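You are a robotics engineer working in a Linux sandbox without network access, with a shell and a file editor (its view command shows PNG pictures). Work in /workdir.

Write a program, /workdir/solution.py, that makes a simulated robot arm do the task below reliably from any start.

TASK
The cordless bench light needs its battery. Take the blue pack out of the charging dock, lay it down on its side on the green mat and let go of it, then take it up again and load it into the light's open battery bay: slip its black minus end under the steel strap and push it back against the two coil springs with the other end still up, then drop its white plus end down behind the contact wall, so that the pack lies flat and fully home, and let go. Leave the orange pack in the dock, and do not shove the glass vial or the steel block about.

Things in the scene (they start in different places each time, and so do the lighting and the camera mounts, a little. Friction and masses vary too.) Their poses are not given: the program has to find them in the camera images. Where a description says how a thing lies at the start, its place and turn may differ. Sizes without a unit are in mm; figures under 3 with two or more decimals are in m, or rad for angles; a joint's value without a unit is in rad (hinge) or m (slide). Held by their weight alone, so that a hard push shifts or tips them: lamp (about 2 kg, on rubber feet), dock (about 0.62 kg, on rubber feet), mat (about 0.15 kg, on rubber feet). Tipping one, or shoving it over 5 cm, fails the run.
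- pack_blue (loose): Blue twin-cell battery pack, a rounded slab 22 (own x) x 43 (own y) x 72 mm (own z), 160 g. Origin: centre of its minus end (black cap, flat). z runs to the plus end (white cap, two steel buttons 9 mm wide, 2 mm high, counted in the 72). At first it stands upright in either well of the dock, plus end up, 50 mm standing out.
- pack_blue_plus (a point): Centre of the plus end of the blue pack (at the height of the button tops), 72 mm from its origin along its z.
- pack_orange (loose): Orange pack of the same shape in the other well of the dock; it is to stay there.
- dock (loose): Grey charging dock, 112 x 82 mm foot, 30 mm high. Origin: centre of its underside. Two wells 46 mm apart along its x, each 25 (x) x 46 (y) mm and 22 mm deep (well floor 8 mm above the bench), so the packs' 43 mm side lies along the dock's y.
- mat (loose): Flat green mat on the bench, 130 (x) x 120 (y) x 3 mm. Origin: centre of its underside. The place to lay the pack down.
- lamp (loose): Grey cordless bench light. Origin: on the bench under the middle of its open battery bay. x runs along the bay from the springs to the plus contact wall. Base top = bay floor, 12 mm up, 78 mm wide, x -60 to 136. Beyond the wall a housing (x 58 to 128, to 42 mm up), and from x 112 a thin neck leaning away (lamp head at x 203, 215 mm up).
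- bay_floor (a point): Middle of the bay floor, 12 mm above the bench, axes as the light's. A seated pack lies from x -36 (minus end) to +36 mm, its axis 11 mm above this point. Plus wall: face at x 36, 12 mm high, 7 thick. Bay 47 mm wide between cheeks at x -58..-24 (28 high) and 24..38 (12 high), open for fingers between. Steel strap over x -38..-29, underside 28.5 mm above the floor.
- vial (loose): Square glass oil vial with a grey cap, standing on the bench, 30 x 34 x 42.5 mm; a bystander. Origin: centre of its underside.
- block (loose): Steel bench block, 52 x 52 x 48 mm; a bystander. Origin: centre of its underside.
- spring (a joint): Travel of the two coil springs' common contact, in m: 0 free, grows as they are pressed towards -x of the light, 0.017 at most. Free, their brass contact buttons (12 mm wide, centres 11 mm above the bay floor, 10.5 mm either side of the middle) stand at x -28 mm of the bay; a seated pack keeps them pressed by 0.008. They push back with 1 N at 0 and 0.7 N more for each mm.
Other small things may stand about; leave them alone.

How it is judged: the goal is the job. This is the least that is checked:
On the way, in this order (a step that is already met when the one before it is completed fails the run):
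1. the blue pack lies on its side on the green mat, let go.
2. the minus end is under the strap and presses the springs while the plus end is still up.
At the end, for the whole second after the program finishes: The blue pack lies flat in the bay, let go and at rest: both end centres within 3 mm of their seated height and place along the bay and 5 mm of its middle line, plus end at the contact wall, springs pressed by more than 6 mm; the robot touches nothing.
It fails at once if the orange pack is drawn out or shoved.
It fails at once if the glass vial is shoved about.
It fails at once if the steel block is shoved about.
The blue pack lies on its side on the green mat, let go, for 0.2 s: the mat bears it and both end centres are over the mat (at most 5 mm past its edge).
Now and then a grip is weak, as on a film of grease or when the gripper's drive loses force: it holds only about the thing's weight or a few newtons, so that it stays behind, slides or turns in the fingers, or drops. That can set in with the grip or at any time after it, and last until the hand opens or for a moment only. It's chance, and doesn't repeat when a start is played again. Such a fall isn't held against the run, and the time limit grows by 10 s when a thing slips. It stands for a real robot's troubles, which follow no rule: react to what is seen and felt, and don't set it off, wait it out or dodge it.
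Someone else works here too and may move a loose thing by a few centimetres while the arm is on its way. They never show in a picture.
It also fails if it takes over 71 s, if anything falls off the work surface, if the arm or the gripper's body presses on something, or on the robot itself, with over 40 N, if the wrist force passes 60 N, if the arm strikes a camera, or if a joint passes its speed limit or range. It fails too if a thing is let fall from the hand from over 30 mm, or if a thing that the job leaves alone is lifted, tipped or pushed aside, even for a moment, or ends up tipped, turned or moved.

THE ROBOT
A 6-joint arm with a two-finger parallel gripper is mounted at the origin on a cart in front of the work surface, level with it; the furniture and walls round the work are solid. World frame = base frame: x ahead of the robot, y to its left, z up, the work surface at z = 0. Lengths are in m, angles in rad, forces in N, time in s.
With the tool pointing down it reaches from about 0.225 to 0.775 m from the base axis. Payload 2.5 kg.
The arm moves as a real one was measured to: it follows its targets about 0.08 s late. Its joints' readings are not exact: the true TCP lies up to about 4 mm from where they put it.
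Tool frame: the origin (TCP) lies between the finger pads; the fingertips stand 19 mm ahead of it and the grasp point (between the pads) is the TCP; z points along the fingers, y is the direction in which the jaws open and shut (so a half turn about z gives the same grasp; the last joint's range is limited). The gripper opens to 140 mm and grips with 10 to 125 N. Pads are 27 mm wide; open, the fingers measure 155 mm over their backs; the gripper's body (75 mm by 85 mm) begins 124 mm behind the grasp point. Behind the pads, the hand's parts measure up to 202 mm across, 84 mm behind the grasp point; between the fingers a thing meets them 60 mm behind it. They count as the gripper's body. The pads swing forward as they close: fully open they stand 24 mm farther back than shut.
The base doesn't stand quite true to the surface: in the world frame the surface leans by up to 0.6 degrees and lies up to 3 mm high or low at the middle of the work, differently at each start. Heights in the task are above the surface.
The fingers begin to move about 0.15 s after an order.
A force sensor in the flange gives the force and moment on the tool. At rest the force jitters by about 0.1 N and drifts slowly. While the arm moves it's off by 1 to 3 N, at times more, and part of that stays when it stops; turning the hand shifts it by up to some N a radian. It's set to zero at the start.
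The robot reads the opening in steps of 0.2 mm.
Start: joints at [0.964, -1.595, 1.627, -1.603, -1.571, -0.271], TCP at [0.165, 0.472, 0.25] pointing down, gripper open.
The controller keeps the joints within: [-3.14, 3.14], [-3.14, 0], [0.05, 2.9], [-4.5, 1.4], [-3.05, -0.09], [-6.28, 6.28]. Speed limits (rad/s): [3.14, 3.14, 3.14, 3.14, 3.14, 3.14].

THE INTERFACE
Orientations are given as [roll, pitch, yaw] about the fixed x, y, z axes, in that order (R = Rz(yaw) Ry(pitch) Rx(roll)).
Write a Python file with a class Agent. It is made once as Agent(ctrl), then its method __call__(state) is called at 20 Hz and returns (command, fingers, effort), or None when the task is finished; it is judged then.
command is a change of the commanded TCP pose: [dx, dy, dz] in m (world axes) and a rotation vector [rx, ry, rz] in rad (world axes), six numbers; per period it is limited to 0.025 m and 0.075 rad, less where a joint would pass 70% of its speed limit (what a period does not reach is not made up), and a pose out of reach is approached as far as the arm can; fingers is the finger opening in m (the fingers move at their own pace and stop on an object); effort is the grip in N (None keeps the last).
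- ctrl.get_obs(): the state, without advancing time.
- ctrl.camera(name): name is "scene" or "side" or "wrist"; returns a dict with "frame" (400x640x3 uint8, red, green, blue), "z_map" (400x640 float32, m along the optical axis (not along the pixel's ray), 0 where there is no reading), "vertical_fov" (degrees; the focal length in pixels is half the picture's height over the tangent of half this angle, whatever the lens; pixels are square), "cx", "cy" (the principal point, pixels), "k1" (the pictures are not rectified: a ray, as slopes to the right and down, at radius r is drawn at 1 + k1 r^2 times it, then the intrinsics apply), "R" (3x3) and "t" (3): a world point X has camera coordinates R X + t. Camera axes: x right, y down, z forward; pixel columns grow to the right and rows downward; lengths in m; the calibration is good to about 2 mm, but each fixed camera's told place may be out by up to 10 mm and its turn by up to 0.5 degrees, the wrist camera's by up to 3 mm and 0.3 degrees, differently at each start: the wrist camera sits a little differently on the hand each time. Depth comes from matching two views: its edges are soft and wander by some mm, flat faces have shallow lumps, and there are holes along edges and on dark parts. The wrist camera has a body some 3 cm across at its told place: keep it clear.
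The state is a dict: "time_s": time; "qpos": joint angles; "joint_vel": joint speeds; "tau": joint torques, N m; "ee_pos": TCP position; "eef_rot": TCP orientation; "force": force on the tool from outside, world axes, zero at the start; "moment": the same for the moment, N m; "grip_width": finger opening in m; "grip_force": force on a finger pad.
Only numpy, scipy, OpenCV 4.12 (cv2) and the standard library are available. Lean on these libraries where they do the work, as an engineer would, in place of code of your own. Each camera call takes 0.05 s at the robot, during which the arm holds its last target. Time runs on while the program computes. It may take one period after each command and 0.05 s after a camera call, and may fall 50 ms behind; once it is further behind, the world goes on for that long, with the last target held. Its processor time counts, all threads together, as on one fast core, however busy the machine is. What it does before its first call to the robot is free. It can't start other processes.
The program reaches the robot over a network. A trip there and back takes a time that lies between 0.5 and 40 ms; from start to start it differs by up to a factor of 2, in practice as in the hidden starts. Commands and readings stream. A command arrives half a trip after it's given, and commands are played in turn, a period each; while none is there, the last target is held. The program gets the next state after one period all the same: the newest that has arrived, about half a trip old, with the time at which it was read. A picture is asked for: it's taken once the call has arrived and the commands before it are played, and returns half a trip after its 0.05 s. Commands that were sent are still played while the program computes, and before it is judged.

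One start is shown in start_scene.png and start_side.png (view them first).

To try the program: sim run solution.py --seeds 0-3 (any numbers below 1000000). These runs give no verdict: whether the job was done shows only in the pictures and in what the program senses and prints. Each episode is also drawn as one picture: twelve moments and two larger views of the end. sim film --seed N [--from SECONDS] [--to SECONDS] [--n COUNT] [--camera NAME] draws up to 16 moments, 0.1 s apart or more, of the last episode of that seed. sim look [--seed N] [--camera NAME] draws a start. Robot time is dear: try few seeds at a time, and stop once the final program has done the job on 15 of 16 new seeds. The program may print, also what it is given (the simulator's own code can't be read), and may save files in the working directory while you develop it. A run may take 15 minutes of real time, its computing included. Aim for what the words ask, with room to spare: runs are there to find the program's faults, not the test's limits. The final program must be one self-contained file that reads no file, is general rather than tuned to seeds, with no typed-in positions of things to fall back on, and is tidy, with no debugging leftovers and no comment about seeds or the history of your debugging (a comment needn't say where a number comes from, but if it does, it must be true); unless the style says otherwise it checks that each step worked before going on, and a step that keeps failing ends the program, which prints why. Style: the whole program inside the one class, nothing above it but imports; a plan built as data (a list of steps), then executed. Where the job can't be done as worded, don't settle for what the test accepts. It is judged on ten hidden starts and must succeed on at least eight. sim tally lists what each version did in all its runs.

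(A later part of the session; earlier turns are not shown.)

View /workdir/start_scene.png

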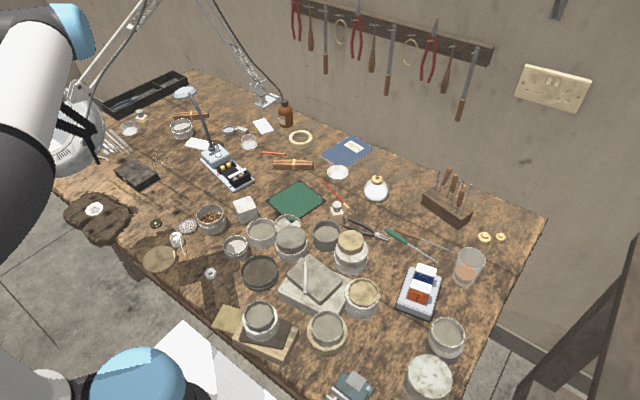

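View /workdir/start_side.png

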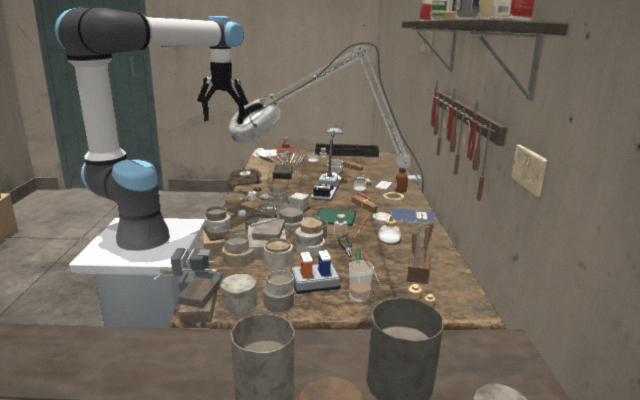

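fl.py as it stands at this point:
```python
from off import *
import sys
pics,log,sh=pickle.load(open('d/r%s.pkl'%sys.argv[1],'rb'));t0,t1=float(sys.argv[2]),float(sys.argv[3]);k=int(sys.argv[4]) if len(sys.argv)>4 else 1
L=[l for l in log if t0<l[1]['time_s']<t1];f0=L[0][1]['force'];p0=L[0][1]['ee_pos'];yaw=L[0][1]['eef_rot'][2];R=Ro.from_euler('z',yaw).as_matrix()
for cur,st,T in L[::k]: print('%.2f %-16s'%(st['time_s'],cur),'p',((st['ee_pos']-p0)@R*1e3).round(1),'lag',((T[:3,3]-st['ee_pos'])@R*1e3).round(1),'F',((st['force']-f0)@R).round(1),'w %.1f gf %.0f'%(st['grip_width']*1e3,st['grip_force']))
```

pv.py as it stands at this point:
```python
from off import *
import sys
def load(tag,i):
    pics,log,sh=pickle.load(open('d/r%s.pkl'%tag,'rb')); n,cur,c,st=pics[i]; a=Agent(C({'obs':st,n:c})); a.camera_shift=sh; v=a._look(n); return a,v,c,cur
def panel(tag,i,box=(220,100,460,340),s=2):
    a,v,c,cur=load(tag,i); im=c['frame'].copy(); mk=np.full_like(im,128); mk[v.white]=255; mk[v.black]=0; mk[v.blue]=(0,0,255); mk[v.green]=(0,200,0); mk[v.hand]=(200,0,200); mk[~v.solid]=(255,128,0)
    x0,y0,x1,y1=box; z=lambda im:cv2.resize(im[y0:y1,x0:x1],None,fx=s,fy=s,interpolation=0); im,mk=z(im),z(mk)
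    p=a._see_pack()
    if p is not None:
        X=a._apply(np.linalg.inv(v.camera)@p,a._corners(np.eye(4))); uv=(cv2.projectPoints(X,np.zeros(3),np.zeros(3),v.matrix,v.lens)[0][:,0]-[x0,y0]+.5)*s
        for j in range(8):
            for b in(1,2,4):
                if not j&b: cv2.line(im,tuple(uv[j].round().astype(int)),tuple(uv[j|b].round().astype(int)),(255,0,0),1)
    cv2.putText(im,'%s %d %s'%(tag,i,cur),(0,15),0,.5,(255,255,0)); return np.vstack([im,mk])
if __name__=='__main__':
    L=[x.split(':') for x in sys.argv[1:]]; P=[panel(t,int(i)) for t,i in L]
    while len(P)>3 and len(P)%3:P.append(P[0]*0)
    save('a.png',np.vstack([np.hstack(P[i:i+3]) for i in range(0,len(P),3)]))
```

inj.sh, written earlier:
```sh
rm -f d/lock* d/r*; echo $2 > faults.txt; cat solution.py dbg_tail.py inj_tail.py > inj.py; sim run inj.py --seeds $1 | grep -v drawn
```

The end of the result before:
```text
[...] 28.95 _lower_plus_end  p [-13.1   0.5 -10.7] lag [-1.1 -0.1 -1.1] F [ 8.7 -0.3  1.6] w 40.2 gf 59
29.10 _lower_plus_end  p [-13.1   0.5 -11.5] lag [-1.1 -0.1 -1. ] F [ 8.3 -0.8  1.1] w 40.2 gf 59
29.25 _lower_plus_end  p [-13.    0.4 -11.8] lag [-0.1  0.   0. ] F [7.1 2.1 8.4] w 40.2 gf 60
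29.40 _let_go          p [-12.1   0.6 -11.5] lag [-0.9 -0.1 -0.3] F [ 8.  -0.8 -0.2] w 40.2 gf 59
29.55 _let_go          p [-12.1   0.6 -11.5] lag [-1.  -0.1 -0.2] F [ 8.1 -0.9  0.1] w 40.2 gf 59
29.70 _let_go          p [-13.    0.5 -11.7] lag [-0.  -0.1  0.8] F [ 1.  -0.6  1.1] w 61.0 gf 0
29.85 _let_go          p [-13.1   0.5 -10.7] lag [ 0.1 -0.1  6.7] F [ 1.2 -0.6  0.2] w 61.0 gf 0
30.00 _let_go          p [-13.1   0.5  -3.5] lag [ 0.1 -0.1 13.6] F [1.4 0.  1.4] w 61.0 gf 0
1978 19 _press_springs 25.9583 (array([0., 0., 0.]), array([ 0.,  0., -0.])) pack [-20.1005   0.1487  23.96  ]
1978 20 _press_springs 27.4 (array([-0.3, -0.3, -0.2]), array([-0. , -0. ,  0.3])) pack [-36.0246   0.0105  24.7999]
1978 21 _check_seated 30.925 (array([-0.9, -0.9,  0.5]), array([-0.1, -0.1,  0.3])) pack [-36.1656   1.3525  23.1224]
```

```bash
cd /workdir; sed -i 's/(-0.0393,/(-0.0389,/' solution.py; sh inj.sh 10,13,14,15 "_carry_to_mat,1.3,drop _lower_plus_end,0.1,0.0429 _carry_to_bay,2.2,drop _lift,0.3,0.04295"; grep -H "lamp" d/r*.txt | cut -c1-150
```

```text
seed 10: ran (39.73 s, 1.82 s of it while the program computed)
  peaks (forces smoothed over 0.04 s; joint_speed as a share of its limit): {'wrist_N': 8.71, 'joint_speed': 0.45}
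  printed:
    tag 2078
    fault ['_carry_to_mat', '1.3', 'drop']
    10.4 s: 'carry it to the mat' failed: the pack has left the fingers
    38.3 s: the pack is seated in the light.
seed 13: ran (46.23 s, 2.12 s of it while the program computed)
  peaks (forces smoothed over 0.04 s; joint_speed as a share of its limit): {'wrist_N': 25.23, 'joint_speed': 0.44}; upsets: ['mat was moved 32 mm at 10.2 s']
  printed:
    tag 2082
    fault ['_lower_plus_end', '0.1', '0.0429']
    21.6 s: 'lift the pack again' failed: the pack slipped in the fingers
    36.7 s: 'check it is seated' failed: the pack is not flat and fully home
    44.8 s: the pack is seated in the light.
seed 14: ran (17.76 s, 0.91 s of it while the program computed)
  peaks (forces smoothed over 0.04 s; joint_speed as a share of its limit): {'wrist_N': 4.5, 'joint_speed': 0.49}
  printed:
    tag 2084
    fault ['_lift', '0.3', '0.04295']
    15.2 s: 'carry it to the mat' failed: the pack is not in sight
    15.5 s: 'recover the pack' failed: the pack is not in sight
    15.8 s: 'recover the pack' failed: the pack is not in sight
    16.1 s: 'recover the pack' failed: the pack is not in sight
    16.4 s: 'recover the pack' failed: the pack is not in sight
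    Giving up: 'recover the pack' failed 4 times.
seed 15: ran (35.39 s, 1.54 s of it while the program computed)
  peaks (forces smoothed over 0.04 s; joint_speed as a share of its limit): {'wrist_N': 8.9, 'joint_speed': 0.57}
  printed:
    tag 2083
    fault ['_carry_to_bay', '2.2', 'drop']
    23.8 s: 'carry it to the bay' failed: the pack has shifted in the fingers
    23.9 s: 'recover the pack' failed: the pack has left the fingers
    34.0 s: the pack is seated in the light.
4 run
d/r2078.txt:30.51    lamp [5.356e+02 3.585e+02 5.000e-01] [ 0.5  0.4 78.1] pack in lamp [-96.8  -6.6  95.2] [ -0.5 -17.4   2. ]
d/r2078.txt:31.84    lamp [536.3 358.9   1.2] [ 0.5  0.5 77.9] pack in lamp [-20.5   0.9  57.4] [  0.1 -17.1   0.2]
d/r2078.txt:33.38    lamp [536.1 358.8   1.4] [ 0.6  0.6 77.8] pack in lamp [-20.1   0.1  23.9] [ -0.  -16.9   0.1]
d/r2078.txt:38.32    lamp [536.3 357.7   1.8] [ 0.5  0.5 78. ] pack in lamp [-36.3   0.5  23. ] [ 0.1 -0.5 -0.5]
d/r2082.txt:28.62    lamp [560.  407.4  -0.8] [ 0.2  0.3 81.9] pack in lamp [-102.9    6.4   86.3] [ -0.2 -17.3  -1.8]
d/r2082.txt:29.92    lamp [ 5.599e+02  4.078e+02 -2.000e-01] [ 0.1  0.4 81.5] pack in lamp [-20.4  -0.1  57.6] [  0.1 -17.1   0.4]
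d/r2082.txt:31.57    lamp [ 5.599e+02  4.076e+02 -1.000e-01] [ 0.1  0.4 81.6] pack in lamp [-20.    0.1  23.9] [  0.1 -17.   -0.1]
d/r2082.txt:36.69    lamp [5.604e+02 4.068e+02 4.000e-01] [ 0.   0.4 81.6] pack in lamp [-26.8   0.7  22.3] [ -0.1 -11.6  -0.7]
d/r2082.txt:37.44    lamp [5.605e+02 4.068e+02 3.000e-01] [ 0.   0.4 81.7] pack in lamp [-26.8   0.8  22.4] [  0.1 -11.5  -0.7]
d/r2082.txt:40.19    lamp [ 5.598e+02  4.077e+02 -1.000e-01] [ 0.1  0.4 81.7] pack in lamp [-26.9  -0.5  22.4] [ -0.4 -11.5   0.4]
d/r2082.txt:44.80    lamp [5.603e+02 4.067e+02 3.000e-01] [ 0.   0.3 81.7] pack in lamp [-36.3   0.9  23.1] [-0.1 -0.6 -0.4]
d/r2083.txt:22.47    lamp [535.  404.5  -2.9] [ 0.2  0.3 74.3] pack in lamp [-105.5    7.5   84.5] [ -0.2 -17.4  -4.2]
d/r2083.txt:25.98    lamp [534.9 404.   -2. ] [-0.   0.4 74.1] pack in lamp [-20.1  -3.   22.7] [  1.6 -13.7  10.2]
d/r2083.txt:29.07    lamp [535.1 405.   -1.4] [-0.1  0.4 74.1] pack in lamp [-20.   -3.1  22.5] [  1.6 -13.8  10. ]
d/r2083.txt:33.98    lamp [535.2 403.8  -1. ] [-0.1  0.4 74.2] pack in lamp [-36.3   0.8  22.9] [-0.4 -0.7 -0.4]
```

```bash
cd /workdir; sed -n '/_lift/,$p' d/r2084.txt | cut -c1-150 | head -40;  sed -n '/_take_to_load/,$p' d/r2082.txt | cut -c1-150 | grep -v pic; sed -n '/_carry_to_mat/,$p' d/r2078.txt | cut -c1-150 | head -24; python3 fl.py 2082 20.3 21.9 2; python3 pv.py 2084:7 2084:8 2084:10 2078:7 2078:8 2083:19
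```

View /workdir/a.png

```text
6.83 _lift
7.42    guarded {'speed': 0.06, 'force_limit': 15} True dF [ 1.  -0.7 -5.7] left [ 0.1 -0.   0.1]
7.51    pic 6 pack [ 495.7 -222.5   20.7] [ -0.4   0.  161.7] sc 0.80
7.51       held [15.9 -0.5 52.6] [-180.   -41.5 -180. ] w 43.0 gf 2.5
8.11 _carry_to_mat
8.11       room 0.73 [574.7 226.9  33.1] [-180.    48.5  120. ]
8.11       room 0.71 [585.8 229.2  33.1] [-180.    48.5   80. ]
8.11       room 1.32 [570.4 223.1  33.1] [-180.    48.5  140. ]
12.04    pic 7 pack [567.4 224.9   4.6] [  0.2   9.4 139.8] sc 0.84
12.04       held [-16.1  -0.3  76.6] [-180.    39.2    0. ] w 43.0 gf 0.5
12.04    mat [0.58419186 0.19734761 0.00363686]
12.04       room 4.02 [596.7 187.2  80.2] [-180.    39.2  140. ]
13.12    pic 8 pack [567.4 225.1   2.3] [ 1.000e-01 -4.000e-01  1.399e+02] sc 0.90
13.12       held [-45.9  10.2 128.3] [180.   39.6   0. ] w 43.0 gf 0.0
13.12    mat [0.5835858  0.19772175 0.00262633]
13.12       room 5.04 [612.2 160.4 131. ] [180.   39.6 140. ]
14.16    pic 9 pack [567.1 223.8   1.7] [1.000e-01 8.000e-01 1.401e+02] sc 0.83
14.16       held [-77.9  19.7 178.2] [180.   38.8  -0. ] w 43.0 gf 0.0
14.16    mat [0.58543026 0.19715169 0.00237794]
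14.16       room 6.25 [632.4 132.  180.6] [180.   38.8 140. ]
15.24    pic 10 pack False
15.24 _recover
15.53    pic 11 pack False
15.53 _recover
15.81    pic 12 pack False
15.81 _recover
16.09    pic 13 pack False
16.09 _recover
16.38    pic 14 pack False
16.88 _take_to_load
16.88       room 0.68 [559.7 174.1  27.5] [179.4   0.3  80.2]
18.32       room 1.02 [556.6 170.9  25. ] [-179.8    0.2   79.4]
19.62    guarded {'speed': 0.06, 'force_limit': 8} True dF [0.4 0.9 1.2] left [0.  0.  0.1]
20.22       held [12.2  0.3 39.8] [-180.   -89.9  180. ] w 40.2 gf 59.6
20.22 _lift
20.82    guarded {'speed': 0.06, 'force_limit': 15} True dF [ 0.7 -1.3 -7.9] left [ 0.  -0.   0.1]
20.89       held [16.1 -0.1 40.3] [ 180.   -87.1 -180. ] w 39.6 gf 66.5
21.59    guarded {'speed': 0.03, 'force_limit': 4} False dF [-2.2  1.   7. ] left [-0.1 -0.1 -5.9]
21.59 _recover
23.09    guarded {'speed': 0.12, 'force_limit': 20} True dF [-0.2 -0.  -1. ] left [-0.1 -0.  -0.1]
23.52 _take_to_load
23.52       room 0.58 [557.6 174.4  25. ] [-179.8    0.2   79.2]
24.06       room 1.41 [557.  171.6  25. ] [-1.796e+02  1.000e-01  7.960e+01]
25.36    guarded {'speed': 0.06, 'force_limit': 8} True dF [-0.  -0.2  0.7] left [0.  0.  0.1]
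25.98       held [12.1  0.  40. ] [-180.  -90.  180.] w 40.2 gf 59.6
25.98 _lift
26.52    guarded {'speed': 0.06, 'force_limit': 15} True dF [ 1.4  0.9 -7.3] left [0.  0.  0.1]
26.60       held [12.1  0.1 40. ] [ 180.  -90. -180.] w 40.2 gf 59.1
27.15 _carry_to_bay
28.62       held [12.2  0.1 40.2] [ 180.  -90. -180.] w 40.2 gf 59.2
28.62    lamp [560.  407.4  -0.8] [ 0.2  0.3 81.9] pack in lamp [-102.9    6.4   86.3] [ -0.2 -17.3  -1.8]
29.92       held [12.2  0.1 40.2] [ 180.   -89.9 -180. ] w 40.2 gf 59.2
29.92    lamp [ 5.599e+02  4.078e+02 -2.000e-01] [ 0.1  0.4 81.5] pack in lamp [-20.4  -0.1  57.6] [  0.1 -17.1   0.4]
29.92 _lower_minus_end
31.48    guarded {'speed': 0.035, 'force_limit': 6} True dF [ 0.4 -0.4  0.5] left [0.1 0.1 0.2]
31.48 _press_springs
31.57       held [12.2  0.1 40.2] [-180.  -90.  180.] w 40.2 gf 59.2
31.57    lamp [ 5.599e+02  4.076e+02 -1.000e-01] [ 0.1  0.4 81.6] pack in lamp [-20.    0.1  23.9] [  0.1 -17.   -0.1]
33.02    guarded {'speed': 0.018, 'force_limit': 15} True dF [1.5 7.2 0.7] left [ 0.  -0.9 -0.3]
33.11       held [12.2  0.1 39.6] [  0.  -89.9  -0. ] w 40.2 gf 59.2
33.11 _lower_plus_end
34.31    guarded {'speed': 0.02, 'turn_speed': 0.3, 'force_limit': 10} True dF [-1.5 -4.5  4.7] left [-0.3 -0.3 -0.5]
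35.16    guarded {'speed': 0.005, 'force_limit': 4} True dF [-0.2 -0.2  0.4] left [-0.3 -0.2 -0.5]
35.16 _let_go
36.51 _check_seated
36.69    lamp [5.604e+02 4.068e+02 4.000e-01] [ 0.   0.4 81.6] pack in lamp [-26.8   0.7  22.3] [ -0.1 -11.6  -0.7]
36.69 _recover
37.44    lamp [5.605e+02 4.068e+02 3.000e-01] [ 0.   0.4 81.7] pack in lamp [-26.8   0.8  22.4] [  0.1 -11.5  -0.7]
37.44 _take_to_load
37.44       room 1.22 [561.7 417.1  42.1] [-179.9  -11.2   81. ]
38.31       room 0.66 [561.4 417.3  41.6] [179.8 -11.1  82.1]
38.31       room 1.05 [561.  414.3  41. ] [179.8 -11.1  82.1]
39.51    guarded {'speed': 0.06, 'force_limit': 8} True dF [-0.2  0.4 -0.3] left [0.  0.  0.1]
40.11       held [12.2  0.1 36.6] [-180.   -89.9  180. ] w 40.2 gf 60.3
40.11 _press_springs
40.19       held [12.2  0.2 36.6] [ 180.  -90. -180.] w 40.2 gf 60.2
40.19    lamp [ 5.598e+02  4.077e+02 -1.000e-01] [ 0.1  0.4 81.7] pack in lamp [-26.9  -0.5  22.4] [ -0.4 -11.5   0.4]
41.28    guarded {'speed': 0.018, 'force_limit': 15} True dF [ 1.8  7.8 -5. ] left [ 0.  -0.8 -0.3]
41.37       held [12.2  0.1 36.3] [ 180.  -90. -180.] w 40.2 gf 59.7
41.37 _lower_plus_end
42.57    guarded {'speed': 0.02, 'turn_speed': 0.3, 'force_limit': 10} True dF [0.8 1.1 1.1] left [-0.1 -1.1 -0.3]
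43.32    guarded {'speed': 0.005, 'force_limit': 4} False dF [ 0.  -0.2 -1.1] left [-0.1 -2.  -1.4]
43.32 _let_go
44.62 _check_seated
44.80    lamp [5.603e+02 4.067e+02 3.000e-01] [ 0.   0.3 81.7] pack in lamp [-36.3   0.9  23.1] [-0.1 -0.6 -0.4]
8.43 _carry_to_mat
8.43       room 0.56 [585.3 193.7  42.5] [180.   47.5  80. ]
8.43       room 0.76 [579.5 194.   42.5] [-180.    47.5  100. ]
8.43       room 2.17 [590.7 191.5  42.5] [180.   47.5  60. ]
10.38 _recover
11.47    pic 7 pack [590.6 183.9  15.6] [ 76.6 -89.7   4. ] sc 0.89
11.47 _take_to_lay
11.47       room 1.39 [584.2 144.5  27.3] [ 1.797e+02 -1.000e-01 -9.930e+01]
15.20    pic 8 pack [588.7 184.1  14.2] [ 62.7 -89.3  18.1] sc 1.00
15.20       room 1.22 [582.4 144.7  26.2] [179.4  -0.3 -99.2]
16.40    guarded {'speed': 0.06, 'force_limit': 8} True dF [ 0.5 -0.1 -0.1] left [0.1 0.  0.1]
16.48    pic 9 pack [588.6 184.2  14.3] [ 55.6 -89.5  25.1] sc 0.99
17.06    pic 10 pack [588.8 184.3  14.2] [ 32.4 -89.6  48.4] sc 0.99
17.06       held [12.1 -0.1 40.2] [ 180.   -89.9 -180. ] w 40.2 gf 59.8
17.06 _lift
17.61    guarded {'speed': 0.06, 'force_limit': 15} True dF [ 0.2  0.1 -8.2] left [0.1 0.  0.1]
17.69    pic 11 pack [588.4 184.4  27.7] [ 48.2 -89.5  32.9] sc 0.99
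17.69       held [12.1  0.  40.3] [ 180.  -90. -180.] w 40.2 gf 59.2
18.24 _carry_to_mat
18.24       room 3.69 [580.9 173.2  38. ] [-180.     0.   -99.2]
19.07    pic 12 pack [587.2 212.9  75.7] [-85.5 -89.9 166.5] sc 0.93
19.07       held [12.1  0.1 40.2] [ 180.  -90. -180.] w 40.2 gf 59.2
19.07    mat [0.57838428 0.17244793 0.00401901]
19.07 _lay_down
20.32 _lift            p [0. 0. 0.] lag [-0.1  0.2  2.4] F [0. 0. 0.] w 40.2 gf 60
20.42 _lift            p [-0.1  0.4  0.9] lag [ 0.  -0.2  7.1] F [-0.7 -1.4 -7.6] w 40.2 gf 59
20.52 _lift            p [-0.1  0.4  5.3] lag [ 0.1 -0.2  7.3] F [-0.5 -1.7 -6.8] w 42.3 gf 12
20.62 _lift            p [-0.1  0.3 10.6] lag [ 0.  -0.1  3. ] F [-0.4 -0.8 -7. ] w 39.6 gf 67
20.72 _lift            p [-0.1  0.2 13.3] lag [-0.   0.   0.3] F [-0.9 -1.2 -6.8] w 39.6 gf 67
20.82 _lift            p [-0.1  0.2 13.5] lag [ 0.  -0.  -0.4] F [-1.2 -0.9 -7.2] w 39.6 gf 67
21.04 _lift            p [-0.1  0.3 13.3] lag [ 0.  -0.1 -2.5] F [-1.1 -1.2 -7.1] w 39.6 gf 67
21.14 _lift            p [-0.1  0.2 11.8] lag [ 0.  -0.  -3.9] F [-0.4 -1.1 -6.7] w 39.6 gf 67
21.24 _lift            p [-0.1  0.3  9.1] lag [ 0.  -0.1 -4. ] F [ 0.3 -0.8 -7. ] w 39.6 gf 67
21.34 _lift            p [-0.1  0.3  6.3] lag [ 0.  -0.1 -3.9] F [ 0.1 -1.4 -6.4] w 39.6 gf 67
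21.44 _lift            p [0.2 0.1 4.4] lag [-0.2  0.1  0.7] F [ 1.9  9.1 21.9] w 39.6 gf 69
21.54 _lift            p [0.1 0.1 5.4] lag [-0.1  0.1 -0.3] F [-1.1  1.9  0.9] w 39.6 gf 67
21.64 _recover         p [0.1 0.1 5.5] lag [-0.1  0.1 -0.3] F [-0.2  1.3  0.1] w 39.6 gf 67
21.74 _recover         p [0.1 0.1 5.5] lag [-0.1  0.1 -0.3] F [-0.3  1.   0.2] w 39.6 gf 67
21.84 _recover         p [0.1 0.1 5.5] lag [-0.1  0.1 -0.3] F [-0.2  1.1  0.6] w 39.6 gf 67
```

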